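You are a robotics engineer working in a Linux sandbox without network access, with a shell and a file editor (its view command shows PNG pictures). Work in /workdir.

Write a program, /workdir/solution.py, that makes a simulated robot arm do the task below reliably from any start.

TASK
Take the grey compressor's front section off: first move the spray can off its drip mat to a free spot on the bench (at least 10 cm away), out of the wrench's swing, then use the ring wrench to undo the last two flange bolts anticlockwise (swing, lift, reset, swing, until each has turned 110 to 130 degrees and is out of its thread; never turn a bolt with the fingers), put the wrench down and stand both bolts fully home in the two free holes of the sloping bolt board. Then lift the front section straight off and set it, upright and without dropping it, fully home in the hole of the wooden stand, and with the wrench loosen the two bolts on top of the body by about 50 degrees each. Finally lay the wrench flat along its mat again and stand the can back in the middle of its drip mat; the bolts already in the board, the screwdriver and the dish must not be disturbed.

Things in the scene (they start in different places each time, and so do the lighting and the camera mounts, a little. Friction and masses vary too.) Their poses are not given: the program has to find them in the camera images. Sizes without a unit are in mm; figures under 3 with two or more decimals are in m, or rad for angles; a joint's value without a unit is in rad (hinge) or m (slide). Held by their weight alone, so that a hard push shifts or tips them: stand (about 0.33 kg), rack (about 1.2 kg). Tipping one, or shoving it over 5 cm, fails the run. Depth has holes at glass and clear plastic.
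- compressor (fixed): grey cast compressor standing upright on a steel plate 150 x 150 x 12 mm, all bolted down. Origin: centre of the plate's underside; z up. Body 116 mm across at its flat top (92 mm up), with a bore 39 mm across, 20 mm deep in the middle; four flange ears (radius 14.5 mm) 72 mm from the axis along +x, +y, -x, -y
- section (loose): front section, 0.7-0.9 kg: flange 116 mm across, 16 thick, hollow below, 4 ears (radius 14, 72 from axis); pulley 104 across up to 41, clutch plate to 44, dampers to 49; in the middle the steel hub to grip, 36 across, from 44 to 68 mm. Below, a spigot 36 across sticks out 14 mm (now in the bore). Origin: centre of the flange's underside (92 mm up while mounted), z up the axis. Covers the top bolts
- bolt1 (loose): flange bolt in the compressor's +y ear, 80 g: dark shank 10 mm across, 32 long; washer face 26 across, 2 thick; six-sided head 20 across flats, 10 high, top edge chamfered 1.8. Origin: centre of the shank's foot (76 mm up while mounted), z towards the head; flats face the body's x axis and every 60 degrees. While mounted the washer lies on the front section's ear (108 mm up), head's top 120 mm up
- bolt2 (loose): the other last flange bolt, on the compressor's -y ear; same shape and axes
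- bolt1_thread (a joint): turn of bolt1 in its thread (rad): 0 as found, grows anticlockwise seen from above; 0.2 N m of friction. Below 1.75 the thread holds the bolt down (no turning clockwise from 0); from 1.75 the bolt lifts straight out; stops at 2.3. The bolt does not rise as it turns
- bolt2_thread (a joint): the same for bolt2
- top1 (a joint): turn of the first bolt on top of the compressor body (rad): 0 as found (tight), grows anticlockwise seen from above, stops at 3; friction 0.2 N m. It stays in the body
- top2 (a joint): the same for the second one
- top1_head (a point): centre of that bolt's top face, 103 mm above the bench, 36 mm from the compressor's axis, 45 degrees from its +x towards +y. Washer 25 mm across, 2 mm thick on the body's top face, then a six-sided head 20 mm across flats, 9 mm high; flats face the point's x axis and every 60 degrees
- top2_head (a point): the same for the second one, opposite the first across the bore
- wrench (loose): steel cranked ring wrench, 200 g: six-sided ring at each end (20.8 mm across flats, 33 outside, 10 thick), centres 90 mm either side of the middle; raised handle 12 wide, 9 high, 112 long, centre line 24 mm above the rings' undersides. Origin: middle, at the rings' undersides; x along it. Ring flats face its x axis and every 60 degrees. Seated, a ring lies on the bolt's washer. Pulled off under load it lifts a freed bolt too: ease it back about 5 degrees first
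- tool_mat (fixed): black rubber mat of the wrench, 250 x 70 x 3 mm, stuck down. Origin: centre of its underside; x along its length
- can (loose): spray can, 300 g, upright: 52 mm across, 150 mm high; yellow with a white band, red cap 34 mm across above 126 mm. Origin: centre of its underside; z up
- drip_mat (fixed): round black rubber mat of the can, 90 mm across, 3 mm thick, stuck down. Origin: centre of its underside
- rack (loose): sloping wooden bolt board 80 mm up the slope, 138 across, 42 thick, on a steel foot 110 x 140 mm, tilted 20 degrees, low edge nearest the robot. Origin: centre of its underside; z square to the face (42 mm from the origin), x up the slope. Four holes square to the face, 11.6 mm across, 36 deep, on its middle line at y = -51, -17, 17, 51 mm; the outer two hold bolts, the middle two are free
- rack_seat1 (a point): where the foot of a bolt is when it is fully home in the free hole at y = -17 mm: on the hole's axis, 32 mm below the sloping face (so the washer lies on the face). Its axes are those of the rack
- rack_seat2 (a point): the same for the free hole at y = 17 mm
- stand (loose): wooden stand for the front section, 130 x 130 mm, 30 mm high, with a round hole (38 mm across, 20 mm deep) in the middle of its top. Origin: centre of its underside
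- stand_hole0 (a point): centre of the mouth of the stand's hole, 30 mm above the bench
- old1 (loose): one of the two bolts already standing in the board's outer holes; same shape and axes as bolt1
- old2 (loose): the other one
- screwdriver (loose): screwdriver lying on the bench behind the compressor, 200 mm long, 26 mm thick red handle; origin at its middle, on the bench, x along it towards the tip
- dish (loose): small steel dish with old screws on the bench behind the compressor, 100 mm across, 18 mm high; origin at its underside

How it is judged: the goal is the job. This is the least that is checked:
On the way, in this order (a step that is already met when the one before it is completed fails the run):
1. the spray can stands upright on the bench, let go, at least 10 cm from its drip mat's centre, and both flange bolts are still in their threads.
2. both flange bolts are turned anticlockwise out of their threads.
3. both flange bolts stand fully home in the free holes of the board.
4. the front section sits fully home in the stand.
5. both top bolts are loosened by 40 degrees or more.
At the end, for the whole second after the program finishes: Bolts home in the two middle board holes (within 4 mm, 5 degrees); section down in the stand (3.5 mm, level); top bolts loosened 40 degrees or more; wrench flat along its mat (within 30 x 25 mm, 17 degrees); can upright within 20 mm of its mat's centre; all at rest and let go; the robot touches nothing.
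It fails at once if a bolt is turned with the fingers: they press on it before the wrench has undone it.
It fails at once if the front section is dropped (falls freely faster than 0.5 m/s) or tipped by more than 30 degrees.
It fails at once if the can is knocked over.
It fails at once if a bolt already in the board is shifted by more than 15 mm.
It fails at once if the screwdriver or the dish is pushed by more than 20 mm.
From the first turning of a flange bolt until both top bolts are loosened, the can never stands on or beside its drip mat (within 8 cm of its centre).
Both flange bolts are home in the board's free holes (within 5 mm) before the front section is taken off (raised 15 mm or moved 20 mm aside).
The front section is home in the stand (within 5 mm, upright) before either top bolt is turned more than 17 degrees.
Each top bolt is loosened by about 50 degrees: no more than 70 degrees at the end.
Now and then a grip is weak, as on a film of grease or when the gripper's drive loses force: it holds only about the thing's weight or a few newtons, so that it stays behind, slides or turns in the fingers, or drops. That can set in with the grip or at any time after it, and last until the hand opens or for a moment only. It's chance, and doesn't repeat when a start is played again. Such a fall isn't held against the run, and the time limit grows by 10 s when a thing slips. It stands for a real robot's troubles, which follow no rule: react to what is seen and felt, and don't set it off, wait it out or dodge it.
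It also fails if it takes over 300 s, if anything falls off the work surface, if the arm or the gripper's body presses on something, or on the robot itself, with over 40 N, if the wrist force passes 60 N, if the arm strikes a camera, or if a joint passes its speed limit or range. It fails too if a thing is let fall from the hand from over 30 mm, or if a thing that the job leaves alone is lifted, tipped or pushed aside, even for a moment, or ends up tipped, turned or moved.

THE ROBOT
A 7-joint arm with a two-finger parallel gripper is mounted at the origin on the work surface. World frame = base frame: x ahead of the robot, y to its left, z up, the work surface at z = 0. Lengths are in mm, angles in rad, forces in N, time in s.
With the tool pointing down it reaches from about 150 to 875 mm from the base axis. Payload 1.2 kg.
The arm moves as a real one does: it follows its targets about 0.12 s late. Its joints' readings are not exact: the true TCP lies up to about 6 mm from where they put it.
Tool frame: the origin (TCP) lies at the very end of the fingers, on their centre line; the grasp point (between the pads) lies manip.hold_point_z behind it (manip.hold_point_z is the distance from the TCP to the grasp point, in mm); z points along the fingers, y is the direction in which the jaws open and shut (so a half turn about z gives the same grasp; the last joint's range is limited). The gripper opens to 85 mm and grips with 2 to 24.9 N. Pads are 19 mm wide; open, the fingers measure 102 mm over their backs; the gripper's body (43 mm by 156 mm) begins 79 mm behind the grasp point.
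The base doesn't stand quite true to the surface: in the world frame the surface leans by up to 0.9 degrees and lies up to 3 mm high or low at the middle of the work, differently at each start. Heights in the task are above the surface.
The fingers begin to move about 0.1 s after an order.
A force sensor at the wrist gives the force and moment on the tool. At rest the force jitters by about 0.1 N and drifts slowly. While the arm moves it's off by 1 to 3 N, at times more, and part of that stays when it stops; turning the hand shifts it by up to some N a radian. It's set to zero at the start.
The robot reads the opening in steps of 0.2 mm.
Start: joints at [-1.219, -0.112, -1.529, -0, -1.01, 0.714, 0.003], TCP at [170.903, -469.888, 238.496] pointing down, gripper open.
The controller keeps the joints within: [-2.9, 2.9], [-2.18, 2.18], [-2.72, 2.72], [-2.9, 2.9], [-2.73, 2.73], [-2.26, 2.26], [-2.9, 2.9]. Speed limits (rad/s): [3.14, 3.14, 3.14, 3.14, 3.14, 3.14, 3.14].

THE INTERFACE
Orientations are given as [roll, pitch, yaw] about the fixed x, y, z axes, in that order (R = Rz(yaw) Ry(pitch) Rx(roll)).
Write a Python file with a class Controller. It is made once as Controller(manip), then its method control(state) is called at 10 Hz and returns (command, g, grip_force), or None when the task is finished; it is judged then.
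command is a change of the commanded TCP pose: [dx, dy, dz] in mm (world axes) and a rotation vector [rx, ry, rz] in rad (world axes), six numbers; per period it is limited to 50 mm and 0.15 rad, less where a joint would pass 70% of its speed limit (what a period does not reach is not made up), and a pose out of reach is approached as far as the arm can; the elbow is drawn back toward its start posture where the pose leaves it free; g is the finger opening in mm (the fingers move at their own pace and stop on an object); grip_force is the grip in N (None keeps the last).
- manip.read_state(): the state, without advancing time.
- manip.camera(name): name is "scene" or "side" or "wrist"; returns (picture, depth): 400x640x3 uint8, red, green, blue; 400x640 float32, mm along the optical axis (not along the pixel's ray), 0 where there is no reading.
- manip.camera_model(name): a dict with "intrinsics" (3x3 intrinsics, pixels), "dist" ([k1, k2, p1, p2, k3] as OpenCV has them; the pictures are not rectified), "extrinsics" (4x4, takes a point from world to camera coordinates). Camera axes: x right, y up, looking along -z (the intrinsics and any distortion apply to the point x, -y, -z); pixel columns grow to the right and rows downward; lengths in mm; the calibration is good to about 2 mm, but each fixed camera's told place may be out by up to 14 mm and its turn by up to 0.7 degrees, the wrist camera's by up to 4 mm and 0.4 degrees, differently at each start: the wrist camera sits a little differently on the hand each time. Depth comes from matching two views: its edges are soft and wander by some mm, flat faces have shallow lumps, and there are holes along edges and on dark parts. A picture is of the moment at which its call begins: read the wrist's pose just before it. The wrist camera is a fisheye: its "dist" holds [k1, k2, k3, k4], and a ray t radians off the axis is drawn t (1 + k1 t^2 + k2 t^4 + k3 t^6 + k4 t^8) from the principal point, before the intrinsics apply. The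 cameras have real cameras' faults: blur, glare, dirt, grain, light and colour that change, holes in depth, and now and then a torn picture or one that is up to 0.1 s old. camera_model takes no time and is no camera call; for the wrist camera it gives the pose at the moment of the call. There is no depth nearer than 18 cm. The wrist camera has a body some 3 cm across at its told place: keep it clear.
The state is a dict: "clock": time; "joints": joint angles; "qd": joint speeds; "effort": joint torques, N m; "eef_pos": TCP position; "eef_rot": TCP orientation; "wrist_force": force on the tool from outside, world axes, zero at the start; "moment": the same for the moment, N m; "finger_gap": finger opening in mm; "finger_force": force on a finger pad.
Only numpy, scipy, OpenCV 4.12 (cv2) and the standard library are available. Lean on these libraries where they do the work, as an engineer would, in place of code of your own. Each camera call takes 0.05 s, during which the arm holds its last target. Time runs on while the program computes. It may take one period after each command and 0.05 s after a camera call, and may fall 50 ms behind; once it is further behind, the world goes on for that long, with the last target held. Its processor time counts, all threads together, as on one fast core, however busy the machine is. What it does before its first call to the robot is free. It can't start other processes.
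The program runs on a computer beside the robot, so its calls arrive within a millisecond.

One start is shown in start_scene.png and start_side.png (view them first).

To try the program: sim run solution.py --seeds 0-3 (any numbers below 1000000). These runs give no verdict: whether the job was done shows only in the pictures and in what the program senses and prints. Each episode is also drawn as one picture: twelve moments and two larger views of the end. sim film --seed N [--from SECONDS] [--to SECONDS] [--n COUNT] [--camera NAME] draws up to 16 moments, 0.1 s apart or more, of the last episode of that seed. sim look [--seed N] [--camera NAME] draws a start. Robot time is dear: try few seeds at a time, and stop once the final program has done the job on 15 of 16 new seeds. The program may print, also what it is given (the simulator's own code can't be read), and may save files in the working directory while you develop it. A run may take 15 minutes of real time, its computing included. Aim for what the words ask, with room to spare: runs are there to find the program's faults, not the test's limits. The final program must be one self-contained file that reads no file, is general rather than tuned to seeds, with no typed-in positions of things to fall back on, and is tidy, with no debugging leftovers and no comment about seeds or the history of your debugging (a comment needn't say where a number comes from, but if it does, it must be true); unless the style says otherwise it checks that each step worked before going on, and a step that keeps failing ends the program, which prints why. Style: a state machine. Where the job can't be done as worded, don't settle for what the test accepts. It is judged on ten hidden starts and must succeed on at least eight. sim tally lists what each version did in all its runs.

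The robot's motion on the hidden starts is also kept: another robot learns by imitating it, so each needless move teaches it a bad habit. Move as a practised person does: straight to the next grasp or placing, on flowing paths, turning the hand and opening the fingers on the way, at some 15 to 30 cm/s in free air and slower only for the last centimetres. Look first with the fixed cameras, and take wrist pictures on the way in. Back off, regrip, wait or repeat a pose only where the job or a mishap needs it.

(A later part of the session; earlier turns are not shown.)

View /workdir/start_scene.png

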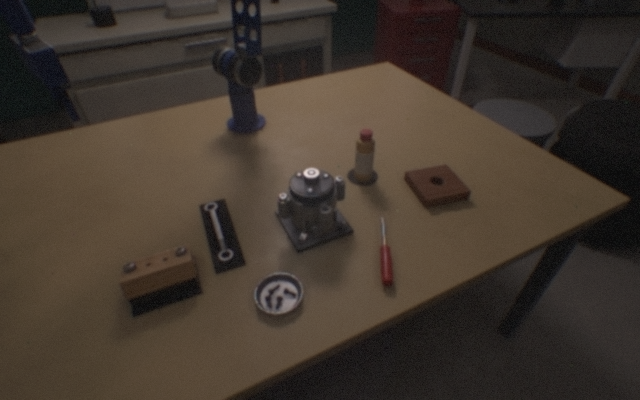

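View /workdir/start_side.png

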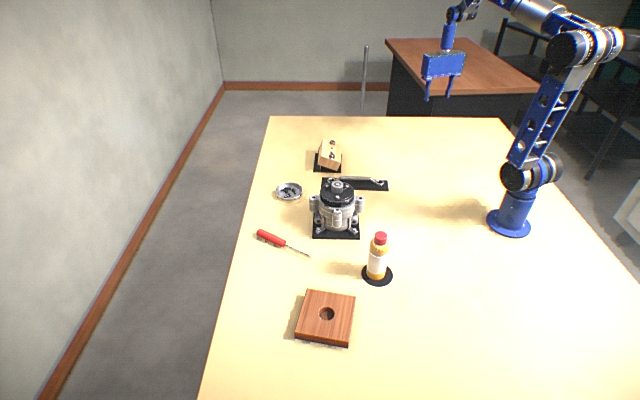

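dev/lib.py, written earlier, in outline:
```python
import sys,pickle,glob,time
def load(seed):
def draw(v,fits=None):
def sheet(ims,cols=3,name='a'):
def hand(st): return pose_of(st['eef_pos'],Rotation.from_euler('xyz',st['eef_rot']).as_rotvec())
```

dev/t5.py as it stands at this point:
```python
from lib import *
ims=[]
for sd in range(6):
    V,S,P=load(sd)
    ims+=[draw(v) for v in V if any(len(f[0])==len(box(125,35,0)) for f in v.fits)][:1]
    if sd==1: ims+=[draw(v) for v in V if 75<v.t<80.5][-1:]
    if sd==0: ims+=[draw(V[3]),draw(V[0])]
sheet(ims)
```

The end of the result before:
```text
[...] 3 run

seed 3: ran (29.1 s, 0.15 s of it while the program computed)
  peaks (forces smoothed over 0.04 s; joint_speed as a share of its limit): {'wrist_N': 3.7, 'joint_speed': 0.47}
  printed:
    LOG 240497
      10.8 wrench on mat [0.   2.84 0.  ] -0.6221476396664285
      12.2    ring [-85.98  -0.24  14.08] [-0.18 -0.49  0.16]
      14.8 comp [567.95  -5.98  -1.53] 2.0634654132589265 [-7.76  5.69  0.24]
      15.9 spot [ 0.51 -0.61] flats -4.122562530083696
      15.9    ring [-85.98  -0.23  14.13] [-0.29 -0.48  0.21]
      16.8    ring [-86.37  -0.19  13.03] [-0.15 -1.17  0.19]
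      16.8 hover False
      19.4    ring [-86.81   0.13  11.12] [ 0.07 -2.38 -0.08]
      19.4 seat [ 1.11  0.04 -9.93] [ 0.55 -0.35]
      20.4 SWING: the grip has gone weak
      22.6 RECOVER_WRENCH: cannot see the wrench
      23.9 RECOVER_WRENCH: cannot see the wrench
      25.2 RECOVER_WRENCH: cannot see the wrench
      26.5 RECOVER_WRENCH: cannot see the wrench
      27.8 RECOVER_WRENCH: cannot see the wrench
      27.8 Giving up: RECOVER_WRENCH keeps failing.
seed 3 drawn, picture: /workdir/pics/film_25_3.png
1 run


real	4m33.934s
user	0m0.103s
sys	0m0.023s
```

```bash
cd /workdir; cat > dev/t5.py <<'E'
from lib import *
pick=lambda V,ts:[draw([v for v in V if v.t<=t+.06][-1]) for t in ts]
D={s:load(s) for s in range(4)}
sheet(pick(D[0][0],(76.4,79.2,80.8,82.8,84.2,90,95))+pick(D[3][0],(22,))+pick(D[2][0],(50.1,)))
trace(D[0][1],6,9.2);print();trace(D[0][1],80.6,83.9);print();trace(D[1][1],13.5,14.4);print();trace(D[2][1],5.4,6.6);print();trace(D[3][1],20.1,21.2);print();trace(D[0][1],56.1,58.3);print();trace(D[2][1],27.7,30.5)
E
python3 dev/t5.py; sim film --seed 3 --from 20.2 --to 21.4 --n 8 --camera side
```

View /workdir/pics/a.png

```text
6.00 481.2 207.2  89.7 h0.0 |e  -3.1  -1.8 -11.3 |r  -0.3   0.7  -0.0 |F  -0.2   0.1  -2.6 |M   0.01   0.02   0.00 |51.3 24.9
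6.10 479.8 207.2  95.0 h-0.0 |e   0.1  -1.9 -10.8 |r  -0.3   0.7  -0.0 |F  -0.5   0.1  -2.3 |M   0.00   0.04  -0.01 |51.3 24.9
6.20 479.6 208.6 102.9 h-0.1 |e   9.3  -0.7  -5.1 |r  -0.0   0.0  -0.1 |F  -0.2  -0.2  -2.3 |M   0.02  -0.03  -0.01 |51.3 24.9
6.30 473.5 208.5 109.2 h-0.3 |e  16.7  -1.0   1.0 |r   0.1  -0.3  -0.2 |F  -0.1  -0.3  -1.7 |M   0.02  -0.08  -0.01 |51.3 24.9
6.40 460.0 207.4 110.1 h-0.3 |e  18.8  -2.4   2.2 |r   0.0  -0.2  -0.3 |F  -0.4  -0.9  -2.6 |M  -0.08  -0.02  -0.00 |51.3 24.9
6.50 443.7 209.7 109.8 h-0.1 |e  18.0  -0.6   2.2 |r   0.1  -0.1  -0.1 |F  -1.3  -0.2  -2.5 |M   0.02   0.05  -0.00 |51.3 24.9
6.60 427.4 212.3 109.8 h0.2 |e  17.4   1.6   2.3 |r   0.1  -0.1   0.2 |F  -1.1   0.0  -2.4 |M   0.06   0.05  -0.00 |51.3 24.9
6.70 412.0 212.2 109.6 h0.1 |e  17.6   1.1   2.4 |r   0.1  -0.1   0.1 |F   0.5  -0.5  -1.8 |M  -0.03   0.01  -0.00 |51.3 24.9
6.80 396.4 212.6 109.4 h0.1 |e  17.6   1.1   2.4 |r   0.1  -0.1   0.1 |F  -0.7  -0.4  -2.4 |M  -0.00   0.02   0.01 |51.3 24.9
6.90 380.6 213.4 109.3 h0.1 |e  17.4   1.5   2.5 |r   0.1  -0.1   0.1 |F  -0.9  -0.4  -1.2 |M  -0.02   0.03   0.00 |51.3 24.9
7.00 364.9 213.8 109.1 h0.1 |e  17.4   1.6   2.5 |r   0.1  -0.1   0.1 |F  -0.5  -0.2  -2.0 |M  -0.01   0.03  -0.01 |51.3 24.9
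7.10 349.2 214.3 108.9 h0.1 |e  17.3   1.7   2.6 |r   0.2  -0.1   0.1 |F  -0.4   0.1  -1.8 |M   0.00   0.03  -0.00 |51.3 24.9
7.20 333.6 214.5 108.7 h0.1 |e  16.7   1.6   2.6 |r   0.2  -0.1   0.1 |F  -0.7  -0.1  -2.1 |M   0.00   0.02  -0.00 |51.3 24.9
7.30 318.3 214.5 108.4 h0.2 |e  13.6   1.3   3.5 |r   0.1   0.0   0.2 |F  -0.6  -0.3  -2.3 |M   0.00   0.03  -0.00 |51.3 24.9
7.40 305.8 214.3 106.8 h0.2 |e   8.4   0.9   5.7 |r   0.0   0.1   0.2 |F  -1.2  -0.2  -1.5 |M  -0.02   0.08  -0.00 |51.3 24.9
7.50 298.9 214.5 102.8 h0.1 |e   4.3   1.1   7.3 |r   0.1  -0.0   0.1 |F  -0.9  -0.0  -1.7 |M   0.01   0.05  -0.01 |51.3 24.9
7.60 295.0 213.6  98.7 h0.1 |e  -3.8  -1.0  -4.1 |r  -0.1   0.2  -0.0 |F  -1.4  -0.4  -3.3 |M  -0.03   0.12  -0.01 |51.3 24.9
7.70 297.6 214.5  99.9 h0.2 |e  -2.4  -0.0  -3.1 |r   0.0  -0.1   0.0 |F  -0.5   0.1  -2.5 |M   0.03  -0.01   0.00 |51.3 24.9
7.80 298.5 213.7 101.3 h0.2 |e  -5.2  -0.8  -2.3 |r  -0.1   0.1   0.1 |F  -0.6   0.1  -2.3 |M   0.01   0.03  -0.00 |51.3 24.9
7.90 302.1 213.3 102.4 h0.2 |e  -9.5  -1.2  -2.6 |r  -0.2   0.2   0.1 |F  -1.2   0.1  -2.2 |M  -0.01   0.07  -0.00 |51.3 24.9
8.00 310.6 214.2 104.4 h0.2 |e -10.3  -0.4  -2.2 |r  -0.1   0.1   0.0 |F  -1.2  -0.2  -2.1 |M   0.01   0.03  -0.02 |51.3 24.9
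8.10 319.6 214.3 106.1 h0.2 |e  -9.1  -0.3  -1.8 |r  -0.1   0.0   0.0 |F  -0.6  -0.1  -2.0 |M  -0.01   0.01  -0.00 |51.3 24.9
8.20 328.4 214.7 107.5 h0.1 |e  -4.1   0.2  -1.1 |r   0.1  -0.2  -0.0 |F  -0.7   0.1  -2.2 |M   0.02  -0.01  -0.01 |51.3 24.9
8.30 333.3 213.3 108.4 h-0.2 |e  -0.3  -1.3  -0.3 |r   0.1  -0.1  -0.3 |F  -0.4  -0.3  -2.1 |M  -0.00   0.03  -0.00 |51.3 24.9
8.40 334.7 212.5 108.3 h-0.1 |e   1.1  -2.0   0.8 |r  -0.0  -0.1  -0.2 |F  -0.4  -0.9  -1.9 |M  -0.07  -0.02  -0.02 |51.3 24.9
8.50 334.1 214.5 107.8 h0.1 |e   0.4  -0.0   2.9 |r   0.0  -0.0  -0.1 |F  -0.5  -0.2  -2.2 |M  -0.01   0.03  -0.01 |51.3 24.9
8.60 333.5 216.1 107.3 h0.3 |e  -0.1   1.6   6.4 |r   0.1   0.0   0.2 |F  -1.3   0.3  -1.8 |M   0.08   0.12   0.01 |51.3 24.9
8.70 335.1 216.3 103.8 h0.2 |e   1.6   1.9   7.1 |r   0.2  -0.2   0.1 |F  -0.5  -0.6  -1.8 |M  -0.02   0.03  -0.00 |51.3 24.9
8.80 335.1 216.3  98.9 h0.2 |e   1.5   1.9   6.4 |r   0.2  -0.2   0.1 |F  -0.3  -0.1  -2.2 |M  -0.01   0.01  -0.00 |51.3 24.9
8.90 333.2 215.5  93.8 h0.3 |e  -0.4   1.0   5.4 |r   0.0   0.0   0.1 |F  -0.7  -0.6  -2.3 |M  -0.02   0.02  -0.02 |51.3 24.9
9.00 332.6 214.9  89.3 h0.3 |e  -1.0   0.4   3.6 |r  -0.1   0.1   0.1 |F  -0.8  -0.6  -2.0 |M  -0.04   0.03  -0.01 |51.3 24.9
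9.10 333.2 215.2  86.5 h0.3 |e  -0.4   0.7   1.9 |r   0.0   0.0   0.1 |F  -0.8  -0.3  -2.3 |M  -0.01   0.03  -0.01 |51.3 24.9
9.20 333.8 215.2  85.5 h0.3 |e   0.1   0.7   0.9 |r   0.0  -0.0   0.1 |F  -0.5  -0.3  -0.3 |M  -0.03   0.03  -0.01 |51.3 24.9

80.60 595.7 363.7 129.0 h-0.0 |e   1.4   0.1  12.0 |r   0.1  -0.2   0.0 |F  -1.0  -0.1  -8.0 |M   0.02   0.05  -0.01 |35.3 24.9
80.70 597.7 364.8 121.0 h-0.1 |e   3.5   1.1   8.4 |r   0.2  -0.5  -0.0 |F   0.5  -0.1  -8.4 |M   0.08  -0.13  -0.01 |35.3 24.9
80.80 595.1 363.2 114.9 h-0.1 |e   0.8  -0.6   3.8 |r  -0.0  -0.0  -0.1 |F  -0.2  -0.0  -8.6 |M   0.00   0.05  -0.01 |35.3 24.9
80.95 594.3 362.7 111.2 h-0.1 |e   1.6   0.0   2.3 |r  -0.1   0.1  -0.1 |F  -0.5  -0.3  -7.9 |M   0.03   0.07   0.00 |35.3 24.9
81.05 595.1 363.4 108.0 h-0.1 |e   2.4   0.6   0.8 |r   0.1  -0.2  -0.1 |F  -0.0   0.0  -8.8 |M   0.08  -0.09  -0.01 |35.3 24.9
81.15 593.1 362.3 105.9 h-0.1 |e   0.5  -0.5   0.0 |r  -0.1   0.1  -0.1 |F  -0.9  -0.2  -8.7 |M   0.03   0.06  -0.00 |35.3 24.9
81.25 592.4 362.5 105.2 h0.1 |e  -0.3  -0.3   0.1 |r  -0.1   0.1   0.1 |F  -0.8   0.4  -7.6 |M   0.06   0.08  -0.00 |35.3 24.9
81.35 593.2 362.8 104.3 h0.1 |e   0.6   0.1  -0.2 |r   0.0  -0.1   0.1 |F  -0.5  -0.2  -8.6 |M   0.00  -0.02   0.01 |35.3 24.9
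81.45 593.1 362.9 104.0 h0.0 |e   0.4   0.1  -0.1 |r   0.0  -0.0   0.1 |F  -0.8  -0.1  -8.1 |M   0.02   0.03  -0.01 |35.3 24.9
81.55 592.5 362.6 103.6 h0.0 |e  -0.1  -0.2  -0.2 |r  -0.0   0.0   0.0 |F  -0.8   0.1  -8.2 |M   0.03   0.05  -0.01 |35.3 24.9
81.65 592.6 362.6 103.3 h0.0 |e  -0.0  -0.2   1.7 |r  -0.0   0.0   0.0 |F  -0.7  -0.3  -7.8 |M  -0.00   0.02  -0.02 |35.3 24.9
81.75 592.8 362.8 102.2 h-0.0 |e   0.2   0.0   2.9 |r   0.0  -0.1   0.0 |F  -0.6  -0.1  -7.8 |M   0.00   0.03  -0.00 |35.3 24.9
81.85 592.9 362.9 101.0 h-0.0 |e   0.3   0.0   3.8 |r   0.1  -0.1   0.0 |F  -0.4  -0.0  -8.1 |M   0.01   0.03  -0.01 |35.3 24.9
81.95 592.9 362.9  99.6 h-0.0 |e   0.3   0.0   4.6 |r   0.1  -0.1   0.0 |F  -0.7  -0.2  -7.8 |M  -0.01   0.03  -0.00 |35.3 24.9
82.05 592.8 363.0  97.2 h-0.0 |e   0.2   0.1   4.4 |r   0.1  -0.1   0.0 |F  -0.6  -0.4  -8.4 |M  -0.00   0.03  -0.01 |35.3 24.9
82.15 592.7 363.0  94.2 h-0.0 |e   0.0   0.1   3.7 |r   0.0  -0.1   0.0 |F  -0.9  -0.2  -8.4 |M  -0.01   0.03  -0.00 |35.3 24.9
82.25 592.9 363.0  92.9 h-0.0 |e   0.2   0.1   4.5 |r   0.0  -0.0   0.0 |F  -0.8  -0.6  -3.0 |M  -0.08   0.10  -0.01 |35.3 24.9
82.35 592.9 363.0  92.9 h-0.0 |e   0.2   0.1  -0.0 |r   0.0  -0.1   0.0 |F  -1.5  -1.1  -1.7 |M  -0.17   0.20  -0.00 |35.3 24.9
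82.45 592.9 363.0  92.9 h-0.0 |e   0.2   0.1  -1.6 |r   0.0  -0.1   0.0 |F  -1.4  -0.9  -1.5 |M  -0.14   0.19  -0.01 |35.3 24.9
82.55 592.9 363.0  92.9 h-0.0 |e   0.2   0.1  -6.1 |r   0.0  -0.1   0.0 |F  -0.4  -0.4  -3.2 |M  -0.03  -0.00  -0.00 |35.3 24.9
82.65 591.9 362.6  93.3 h-0.1 |e  -0.8  -0.3 -11.8 |r  -0.1   0.1  -0.1 |F   0.1   0.0  -8.6 |M   0.11  -0.13  -0.01 |35.3 24.9
82.75 589.9 361.7  96.5 h-0.3 |e  -2.6  -1.2 -13.0 |r  -0.3   0.5  -0.3 |F  -0.6  -0.0  -9.5 |M   0.12   0.00  -0.02 |35.3 24.9
82.85 590.5 361.9 102.7 h-0.2 |e  -2.1  -0.9  -8.4 |r  -0.2   0.4  -0.2 |F  -0.6  -0.5  -8.1 |M  -0.02   0.03  -0.00 |35.3 24.9
83.00 592.2 362.9 108.7 h-0.1 |e  -0.8  -0.1  -0.3 |r  -0.0   0.1  -0.1 |F  -0.7  -0.3  -7.7 |M  -0.00   0.03  -0.02 |35.3 24.9
83.10 592.4 363.0 108.6 h-0.1 |e  -0.6  -0.0   1.5 |r  -0.0   0.1  -0.1 |F  -0.4  -0.2  -8.5 |M  -0.00  -0.01  -0.00 |35.3 24.9
83.20 591.4 362.5 108.6 h-0.1 |e  -1.6  -0.6   2.7 |r  -0.1   0.3  -0.0 |F  -1.0  -0.6  -8.3 |M  -0.04   0.10  -0.00 |35.3 24.9
83.30 593.1 363.4 108.8 h-0.0 |e   0.1   0.4   3.7 |r   0.0  -0.0  -0.0 |F  -0.2  -0.4  -8.6 |M  -0.01   0.03   0.01 |35.3 24.9
83.40 595.0 364.5 108.9 h-0.0 |e   2.0   1.4   5.9 |r   0.2  -0.4  -0.0 |F  -0.8  -0.3  -8.1 |M  -0.00   0.03  -0.01 |35.3 24.9
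83.50 595.6 364.9 107.7 h-0.0 |e   2.6   1.8   5.0 |r   0.3  -0.5  -0.0 |F  -0.3   0.2  -7.4 |M   0.07  -0.05  -0.00 |35.3 24.9
83.60 594.8 364.6 107.5 h0.3 |e   1.9   1.5   5.1 |r   0.3  -0.4   0.4 |F  -1.2   0.4  -4.9 |M   0.14   0.09  -0.01 |35.3 24.9
83.70 594.5 364.5 107.3 h0.2 |e   1.5   1.5   5.3 |r   0.2  -0.3   0.3 |F  -1.4   0.7  -2.9 |M   0.20   0.11   0.01 |35.3 24.9
83.80 594.0 364.4 107.2 h0.2 |e   1.0   1.4  -0.1 |r   0.2  -0.3   0.2 |F  -1.4   0.7  -2.2 |M   0.19   0.20   0.02 |35.3 24.9
83.90 593.7 364.3 107.1 h0.1 |e   0.7   1.5  -0.9 |r   0.2  -0.2   0.1 |F  -1.3   1.1  -1.8 |M   0.28   0.18   0.02 |35.3 24.9

13.57 530.6 -211.8  19.2 h-3.3 |e   0.4  -0.1   0.5 |r  -0.0  -0.1   0.0 |F   0.3   0.7   0.2 |M   0.03  -0.00   0.01 |24.0 0.0
13.67 530.6 -212.2  19.2 h-3.3 |e   0.4  -0.5   0.4 |r  -0.1  -0.1   0.0 |F   0.7  -0.4  -2.5 |M   0.21  -0.00  -0.00 |11.8 16.6
13.77 530.6 -212.2  19.2 h-3.3 |e   0.4  -0.5   0.4 |r  -0.1  -0.1  -0.0 |F   0.3   0.1   0.3 |M  -0.10   0.01  -0.01 |11.8 24.9
13.92 530.6 -212.3  19.1 h-3.3 |e   0.4  -0.6  -0.3 |r  -0.1  -0.1   0.0 |F   0.2   0.2   0.0 |M  -0.10  -0.01  -0.01 |11.8 13.4
14.02 530.6 -212.3  19.1 h-3.3 |e   0.0  -0.0   0.0 |r  -0.0   0.0   0.0 |F   0.2  -0.0  -0.1 |M  -0.11   0.01  -0.01 |11.8 12.7
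14.12 530.6 -212.3  19.1 h-3.3 |e  -0.2  -0.2  -0.7 |r   0.0  -0.1  -0.0 |F   0.2  -0.0  -0.0 |M  -0.12   0.00  -0.02 |11.8 12.6
14.22 530.6 -212.3  19.1 h-3.3 |e  -0.4  -0.5  -1.4 |r   0.0  -0.1  -0.1 |F   0.5  -0.1   0.8 |M  -0.13  -0.05  -0.03 |11.8 12.6
14.32 530.4 -212.2  19.0 h-3.3 |e  -0.7  -0.7  -2.1 |r  -0.0  -0.1  -0.1 |F   1.0  -0.4   0.4 |M  -0.18  -0.18  -0.01 |11.8 12.6

5.48 481.0 214.8  85.7 h-0.0 |e   0.3   0.1   0.4 |r   0.0  -0.1  -0.0 |F  -0.2   0.3   0.2 |M  -0.01   0.01  -0.00 |64.2 0.0
5.58 480.9 214.7  85.7 h0.0 |e   0.3  -0.0   0.3 |r   0.0  -0.0   0.0 |F  -0.2  -0.0   0.0 |M  -0.13  -0.03   0.01 |51.5 24.3
5.68 481.0 214.7  85.7 h0.0 |e   0.3  -0.1  -0.4 |r   0.0  -0.0   0.0 |F  -0.1  -0.3   0.4 |M  -0.03  -0.01  -0.02 |51.5 24.9
5.78 480.9 214.7  85.7 h0.0 |e   0.3  -0.1  -2.2 |r   0.0  -0.0   0.0 |F  -0.1  -0.0   0.5 |M  -0.02   0.00   0.01 |51.5 24.9
5.88 480.3 214.5  85.7 h0.4 |e  -0.3  -0.4  -6.6 |r  -0.0   0.1   0.4 |F   0.9  -0.2  -0.1 |M   0.06  -0.07   0.01 |51.7 7.8
5.98 477.8 213.8  85.9 h0.2 |e  -2.5  -0.7   0.2 |r  -0.1   0.4  -0.2 |F  -0.4   0.6   0.7 |M   0.16   0.05  -0.01 |51.3 7.6
6.08 478.0 213.9  85.9 h0.4 |e  -2.5  -0.6   0.2 |r  -0.1   0.4   0.1 |F  -0.4   0.3  -0.2 |M   0.12   0.04  -0.00 |51.3 7.6
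6.18 478.8 214.1  85.9 h0.4 |e  -1.9  -0.5   0.3 |r  -0.1   0.3   0.2 |F  -0.5   0.1   0.3 |M  -0.02   0.09   0.00 |51.3 7.6
6.28 479.5 214.2  86.0 h0.2 |e  -1.4  -0.5   0.3 |r  -0.1   0.2   0.2 |F  -0.6  -0.5   0.2 |M  -0.09   0.12   0.00 |51.3 7.6
6.38 480.3 214.4  86.0 h0.1 |e  -0.6  -0.3   1.1 |r  -0.1   0.1   0.1 |F  -0.6  -0.6   0.1 |M  -0.14   0.11   0.00 |51.3 7.6
6.48 481.2 214.5  86.1 h-0.3 |e   0.3  -0.1   2.6 |r  -0.0  -0.0  -0.3 |F  -0.7  -0.6   0.2 |M  -0.18   0.10   0.00 |51.3 7.6
6.58 482.3 214.4  85.8 h-0.3 |e   1.4  -0.2   3.7 |r   0.1  -0.2  -0.3 |F  -0.5  -0.7   0.4 |M  -0.13   0.09  -0.01 |51.3 7.6

20.10 489.9 -114.1 120.1 h23.7 |e  -1.1  12.1  -2.2 |r   0.5   0.1  -7.3 |F   0.0   0.0  -0.5 |M   0.05  -0.33  -0.21 |11.8 25.0
20.20 494.1 -122.5 120.1 h30.0 |e  -1.1  12.6  -2.2 |r   0.5   0.1  -7.7 |F  -0.1   0.4  -0.3 |M   0.04  -0.29  -0.21 |11.8 25.0
20.30 499.5 -130.8 120.1 h36.4 |e  -1.1  12.7  -2.2 |r   0.5   0.1  -7.8 |F   0.3   1.2  -0.4 |M   0.03  -0.32  -0.22 |11.8 25.0
20.40 502.2 -136.5 118.6 h43.1 |e  -2.2  16.3  -4.0 |r   1.1   0.3  -7.5 |F   0.3   1.9  -1.9 |M   0.23  -0.25  -0.14 |12.7 5.3
20.50 507.0 -142.3 117.7 h46.5 |e  -0.9  -7.5  -0.8 |r  -0.4  -0.1   3.4 |F   0.8  -0.1  -2.0 |M   0.03  -0.26  -0.05 |12.5 4.9
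20.60 504.9 -140.4 117.6 h44.1 |e  -0.8  -4.7  -1.0 |r  -0.2  -0.0   1.0 |F  -0.2  -0.2  -0.8 |M  -0.10  -0.16  -0.12 |11.8 24.6
20.70 502.2 -137.2 117.5 h43.4 |e  -0.5  -0.5  -1.0 |r   0.2   0.2   0.3 |F  -0.7   0.6  -0.4 |M   0.04  -0.03   0.00 |19.9 0.0
20.80 502.9 -137.9 118.2 h43.0 |e  -0.4  -1.5  -1.8 |r   0.0   0.1  -0.1 |F  -0.2  -0.2  -0.1 |M  -0.01  -0.01  -0.00 |29.8 0.0
20.90 501.9 -137.4 119.3 h43.0 |e  -0.6  -0.5  -5.8 |r   0.1   0.1  -0.1 |F  -0.1  -0.2  -0.3 |M  -0.00  -0.03   0.01 |31.6 0.0
21.00 499.4 -136.0 122.6 h43.1 |e  -1.3   2.0 -14.1 |r   0.4   0.3  -0.1 |F  -0.1   0.6  -0.9 |M   0.04  -0.02  -0.01 |31.9 0.0
21.10 500.0 -136.1 134.1 h43.0 |e  -0.7   1.4 -21.2 |r   0.3   0.2  -0.1 |F  -0.3   0.4  -0.6 |M   0.01  -0.04  -0.01 |32.1 0.0
21.20 501.2 -136.3 152.8 h43.1 |e   0.1   0.5 -23.9 |r   0.2   0.1  -0.0 |F   0.7  -0.3  -0.6 |M   0.01  -0.03   0.01 |32.1 0.0

56.15 534.7 -350.8 107.7 h-88.0 |e   1.6  -3.6   4.3 |r  -0.2  -0.1  -0.4 |F   0.9  -0.9  -0.4 |M  -0.26  -0.04  -0.01 |19.6 24.9
56.25 537.1 -350.4 104.5 h-87.9 |e   1.4  -2.6   1.8 |r  -0.1   0.0  -0.3 |F   0.1  -0.1  -0.9 |M  -0.22   0.01  -0.01 |19.6 24.9
56.40 540.6 -347.9 103.5 h-87.5 |e  -0.9  -0.1   1.6 |r  -0.0   0.1   0.1 |F   0.1  -0.2  -0.6 |M  -0.21  -0.01  -0.01 |19.6 24.9
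56.50 541.9 -348.0 102.5 h-87.5 |e  -0.8   0.8   1.7 |r   0.0   0.0   0.1 |F   0.4  -0.0  -0.6 |M  -0.20  -0.01  -0.01 |19.6 24.9
56.60 542.4 -348.0 101.3 h-87.5 |e  -0.7   0.8   1.4 |r   0.0   0.0   0.1 |F  -0.2  -0.1  -0.7 |M  -0.22   0.01  -0.01 |19.6 24.9
56.70 542.8 -348.5 100.5 h-87.5 |e  -0.2   0.9   1.3 |r   0.1  -0.0   0.1 |F  -0.2  -0.1  -0.4 |M  -0.21  -0.00  -0.01 |19.6 24.9
56.80 543.0 -348.7  99.9 h-87.6 |e   0.0   0.9   1.1 |r   0.1  -0.0   0.1 |F   0.1  -0.3  -0.5 |M  -0.22  -0.00  -0.01 |19.6 24.9
56.90 543.1 -348.9  99.5 h-87.6 |e   0.3   0.9   1.1 |r   0.1  -0.0   0.0 |F   0.0  -0.1  -0.3 |M  -0.24  -0.01  -0.00 |19.6 24.9
57.00 543.2 -349.0  99.2 h-87.6 |e   0.4   0.9   1.0 |r   0.1  -0.0   0.0 |F   0.0  -0.3  -0.2 |M  -0.22  -0.00  -0.00 |19.6 24.9
57.10 543.3 -349.1  98.9 h-87.6 |e   0.5   0.8   1.1 |r   0.1  -0.1   0.0 |F  -0.1  -0.1  -0.5 |M  -0.22   0.01   0.00 |19.6 24.9
57.20 543.4 -349.2  98.7 h-87.6 |e   0.6   0.8   1.1 |r   0.1  -0.1   0.0 |F  -0.1  -0.1  -0.4 |M  -0.22   0.01   0.00 |19.6 24.9
57.30 543.5 -349.3  98.4 h-87.6 |e   0.7   0.8   1.1 |r   0.1  -0.1   0.0 |F   0.0  -0.2  -0.3 |M  -0.21   0.01   0.01 |19.6 24.9
57.40 543.7 -349.3  98.2 h-87.6 |e   0.7   0.9   1.2 |r   0.1  -0.1   0.0 |F  -0.0  -0.2  -0.7 |M  -0.22   0.02   0.01 |19.6 24.9
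57.50 543.8 -349.3  97.9 h-87.6 |e   0.7   1.0   1.2 |r   0.1  -0.1   0.0 |F  -0.1  -0.1  -0.6 |M  -0.21  -0.01  -0.01 |19.6 24.9
57.60 543.9 -349.3  97.7 h-87.6 |e   0.7   1.0   1.2 |r   0.1  -0.1   0.0 |F  -0.0  -0.1  -0.2 |M  -0.23   0.00  -0.01 |19.6 24.9
57.70 544.0 -349.3  97.5 h-87.6 |e   0.7   1.0   1.3 |r   0.1  -0.1   0.0 |F  -0.2  -0.3   1.2 |M  -0.23   0.01  -0.01 |19.6 24.9
57.80 544.0 -349.4  97.4 h-87.6 |e   0.8   0.9   1.5 |r   0.1  -0.1   0.0 |F  -0.3  -0.0   2.1 |M  -0.17   0.06   0.01 |19.6 24.9
57.90 544.0 -349.5  97.2 h-87.7 |e   0.9   0.9   1.6 |r   0.1  -0.1  -0.0 |F  -0.4   0.0   2.9 |M  -0.16   0.10   0.01 |19.6 24.9
58.00 544.1 -349.9  96.9 h-87.7 |e   1.3   0.9   5.8 |r   0.1  -0.1  -0.1 |F  -1.6   0.2   7.3 |M  -0.20   0.27  -0.00 |19.6 24.9
58.10 543.4 -350.6  93.5 h-87.9 |e   2.0  -1.1  -2.9 |r   0.0  -0.1  -0.3 |F   1.0  -0.5  -1.1 |M  -0.29  -0.08   0.00 |19.6 24.9
58.20 543.4 -349.5  93.1 h-87.8 |e   0.9  -1.1  -4.6 |r  -0.0  -0.0  -0.2 |F   0.8   0.2  -0.2 |M  -0.19  -0.06  -0.01 |19.6 24.9
58.30 542.6 -348.6  93.5 h-87.7 |e  -0.0  -1.7  -6.6 |r  -0.1   0.1  -0.1 |F   1.1   0.1  -0.9 |M  -0.14  -0.23  -0.00 |19.6 24.9

27.73 548.3 142.8 148.5 h-65.1 |e  -0.2  -6.3   4.0 |r  -0.0  -0.0   3.6 |F  -0.6   0.4  -2.0 |M   0.02  -0.03  -0.00 |11.8 24.9
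27.83 552.3 144.8 147.1 h-68.2 |e  -0.2  -3.9   3.2 |r   0.0  -0.0   1.9 |F   0.4  -0.6  -2.0 |M   0.01  -0.04  -0.00 |11.8 24.9
27.93 554.5 145.9 146.2 h-69.8 |e  -0.2  -2.0   2.5 |r   0.1  -0.0   0.7 |F  -0.1  -0.3  -2.1 |M   0.01  -0.01   0.00 |11.8 24.9
28.08 555.5 147.3 145.2 h-70.5 |e  -0.9  -0.0   2.0 |r  -0.1  -0.8   0.0 |F  -0.2  -0.0  -1.8 |M   0.00  -0.00  -0.01 |11.8 24.9
28.18 555.7 147.2 145.0 h-70.5 |e  -0.8   0.2   3.5 |r  -0.0  -0.3   0.0 |F   0.2  -0.3  -1.6 |M  -0.01  -0.05   0.00 |11.8 24.9
28.28 557.2 146.4 144.5 h-70.6 |e   0.5   1.3   4.2 |r   0.2  -0.1  -0.1 |F   0.4  -0.4  -1.8 |M  -0.00  -0.05  -0.01 |11.8 24.9
28.38 558.3 146.1 143.3 h-70.6 |e   1.2   2.2   3.8 |r   0.3  -0.1  -0.1 |F   0.2   0.3  -1.6 |M   0.02  -0.07  -0.01 |11.8 24.9
28.48 556.9 146.3 141.4 h-70.6 |e   0.7   0.9   2.4 |r   0.1  -0.0  -0.1 |F  -0.0   0.2  -1.8 |M  -0.00  -0.05  -0.00 |11.8 24.9
28.58 556.2 147.4 140.0 h-70.5 |e  -0.5   0.6   1.3 |r   0.1  -0.0   0.0 |F   0.4   0.1  -1.9 |M  -0.01  -0.06  -0.00 |11.8 24.9
28.68 556.1 147.5 139.1 h-70.4 |e  -0.6   0.5   0.8 |r   0.1   0.0   0.1 |F   0.7   0.2  -1.8 |M   0.00  -0.06   0.00 |11.8 24.9
28.78 556.0 147.5 138.6 h-70.5 |e  -0.5   0.4   0.5 |r   0.0   0.0   0.0 |F   0.3   0.2  -1.6 |M  -0.00  -0.04   0.00 |11.8 24.9
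28.88 555.7 147.9 138.2 h-70.4 |e  -1.0   0.3   0.4 |r   0.0   0.0   0.1 |F  -0.2   0.1  -1.8 |M  -0.01  -0.01  -0.00 |11.8 24.9
28.98 555.7 147.5 137.8 h-70.4 |e  -0.6   0.2   0.4 |r   0.0   0.0   0.1 |F   0.1   0.1  -1.6 |M   0.00  -0.05   0.00 |11.8 24.9
29.08 555.6 147.7 137.5 h-70.4 |e  -0.7   0.1   0.3 |r   0.0   0.0   0.1 |F   0.5  -0.0  -1.8 |M  -0.00  -0.04  -0.00 |11.8 24.9
29.18 555.7 147.5 137.1 h-70.4 |e  -0.5   0.1   0.3 |r   0.0   0.0   0.1 |F   0.3  -0.1  -1.7 |M   0.01  -0.04  -0.00 |11.8 24.9
29.28 555.7 147.3 136.8 h-70.5 |e  -0.3   0.1   0.3 |r   0.0   0.0   0.0 |F   0.2  -0.1  -1.9 |M  -0.01  -0.04  -0.00 |11.8 24.9
29.38 555.8 147.2 136.3 h-70.5 |e  -0.2   0.2   2.0 |r   0.0   0.0   0.0 |F   0.4  -0.1  -1.6 |M  -0.02  -0.05   0.00 |11.8 24.9
29.48 555.8 147.2 134.5 h-70.5 |e  -0.0   0.1   2.4 |r   0.0   0.0   0.0 |F   0.4   0.0  -1.5 |M  -0.00  -0.04   0.00 |11.8 24.9
29.58 555.8 147.1 132.3 h-70.6 |e   0.2   0.0   2.4 |r   0.0  -0.0  -0.1 |F   0.2  -0.1  -1.6 |M  -0.01  -0.09  -0.00 |11.8 24.9
29.68 555.7 147.1 130.2 h-70.6 |e   0.3  -0.1   1.4 |r  -0.0  -0.0  -0.1 |F   0.1  -0.2  -1.9 |M  -0.00  -0.06   0.00 |11.8 24.9
29.78 555.7 147.1 128.8 h-70.6 |e   0.4  -0.1   1.1 |r  -0.0  -0.0  -0.1 |F   0.1  -0.2  -1.8 |M  -0.00  -0.05   0.00 |11.8 24.9
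29.88 555.7 147.1 127.8 h-70.6 |e   0.5  -0.1   1.2 |r  -0.0  -0.0  -0.1 |F   0.3  -0.3  -1.9 |M  -0.01  -0.06  -0.01 |11.8 24.9
29.98 555.8 147.1 126.7 h-70.6 |e   0.6  -0.1   1.2 |r  -0.0  -0.0  -0.1 |F   0.5  -0.3  -1.8 |M  -0.01  -0.05  -0.01 |11.8 24.9
30.08 555.8 147.1 125.6 h-70.6 |e   0.7  -0.1   1.2 |r   0.0  -0.0  -0.1 |F   0.3  -0.3  -1.8 |M  -0.03  -0.04   0.00 |11.8 24.9
30.18 555.8 147.2 124.6 h-70.6 |e   0.6   0.0   1.4 |r   0.0  -0.0  -0.1 |F  -0.1  -0.1  -1.5 |M  -0.02  -0.06  -0.01 |11.8 24.9
30.28 555.8 147.4 123.6 h-70.5 |e   0.5  -0.0   1.4 |r   0.0  -0.0  -0.0 |F   0.1  -0.1  -1.4 |M  -0.02  -0.06  -0.00 |11.8 24.9
30.43 555.3 148.4 122.8 h-70.2 |e  -1.2   1.4  -4.6 |r  -0.1  -1.3  -0.5 |F  -0.0  -0.1  -1.4 |M  -0.01  -0.07  -0.00 |11.8 24.9
picture: /workdir/pics/part_0_3.png
```

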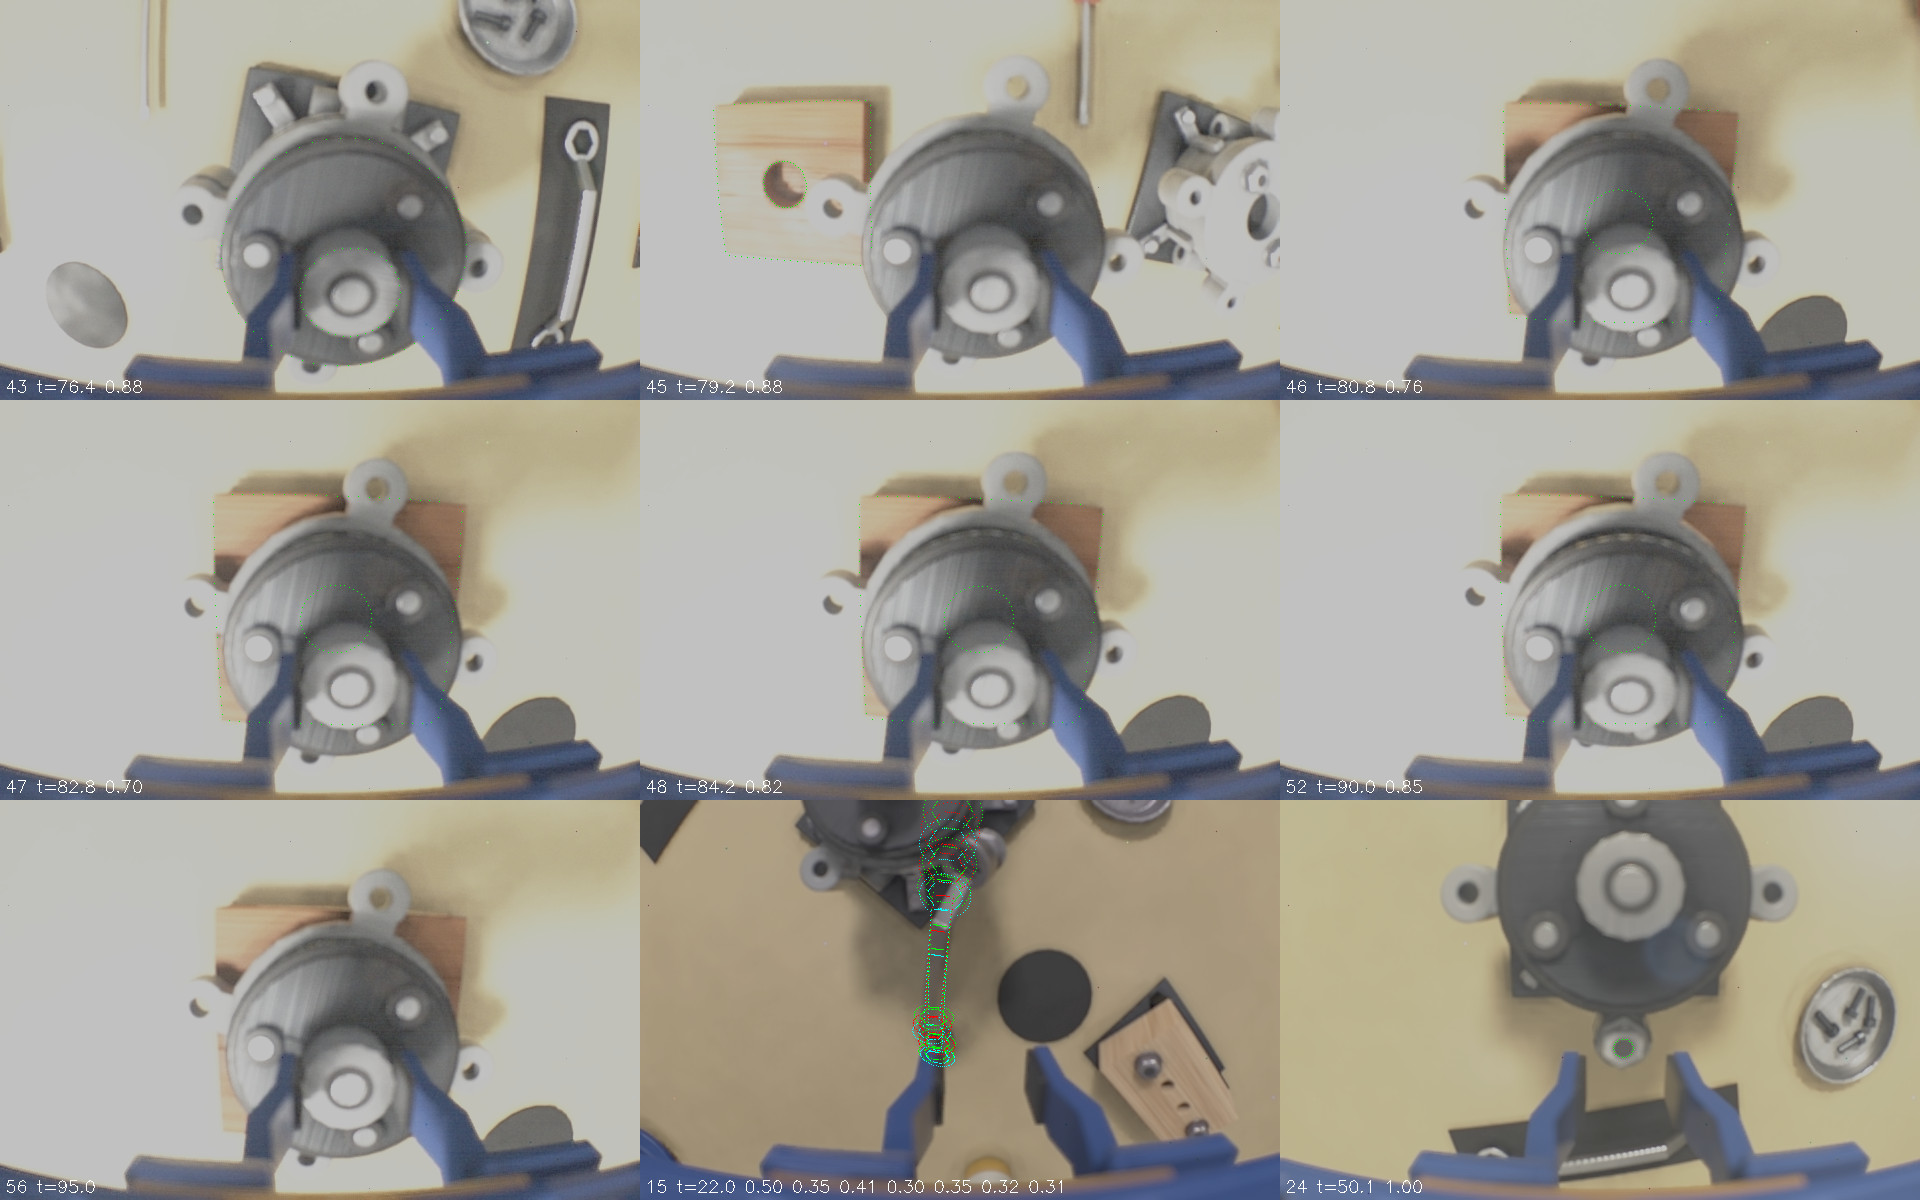

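View /workdir/pics/part_0_3.png

View /workdir/pics/film_25_3.png

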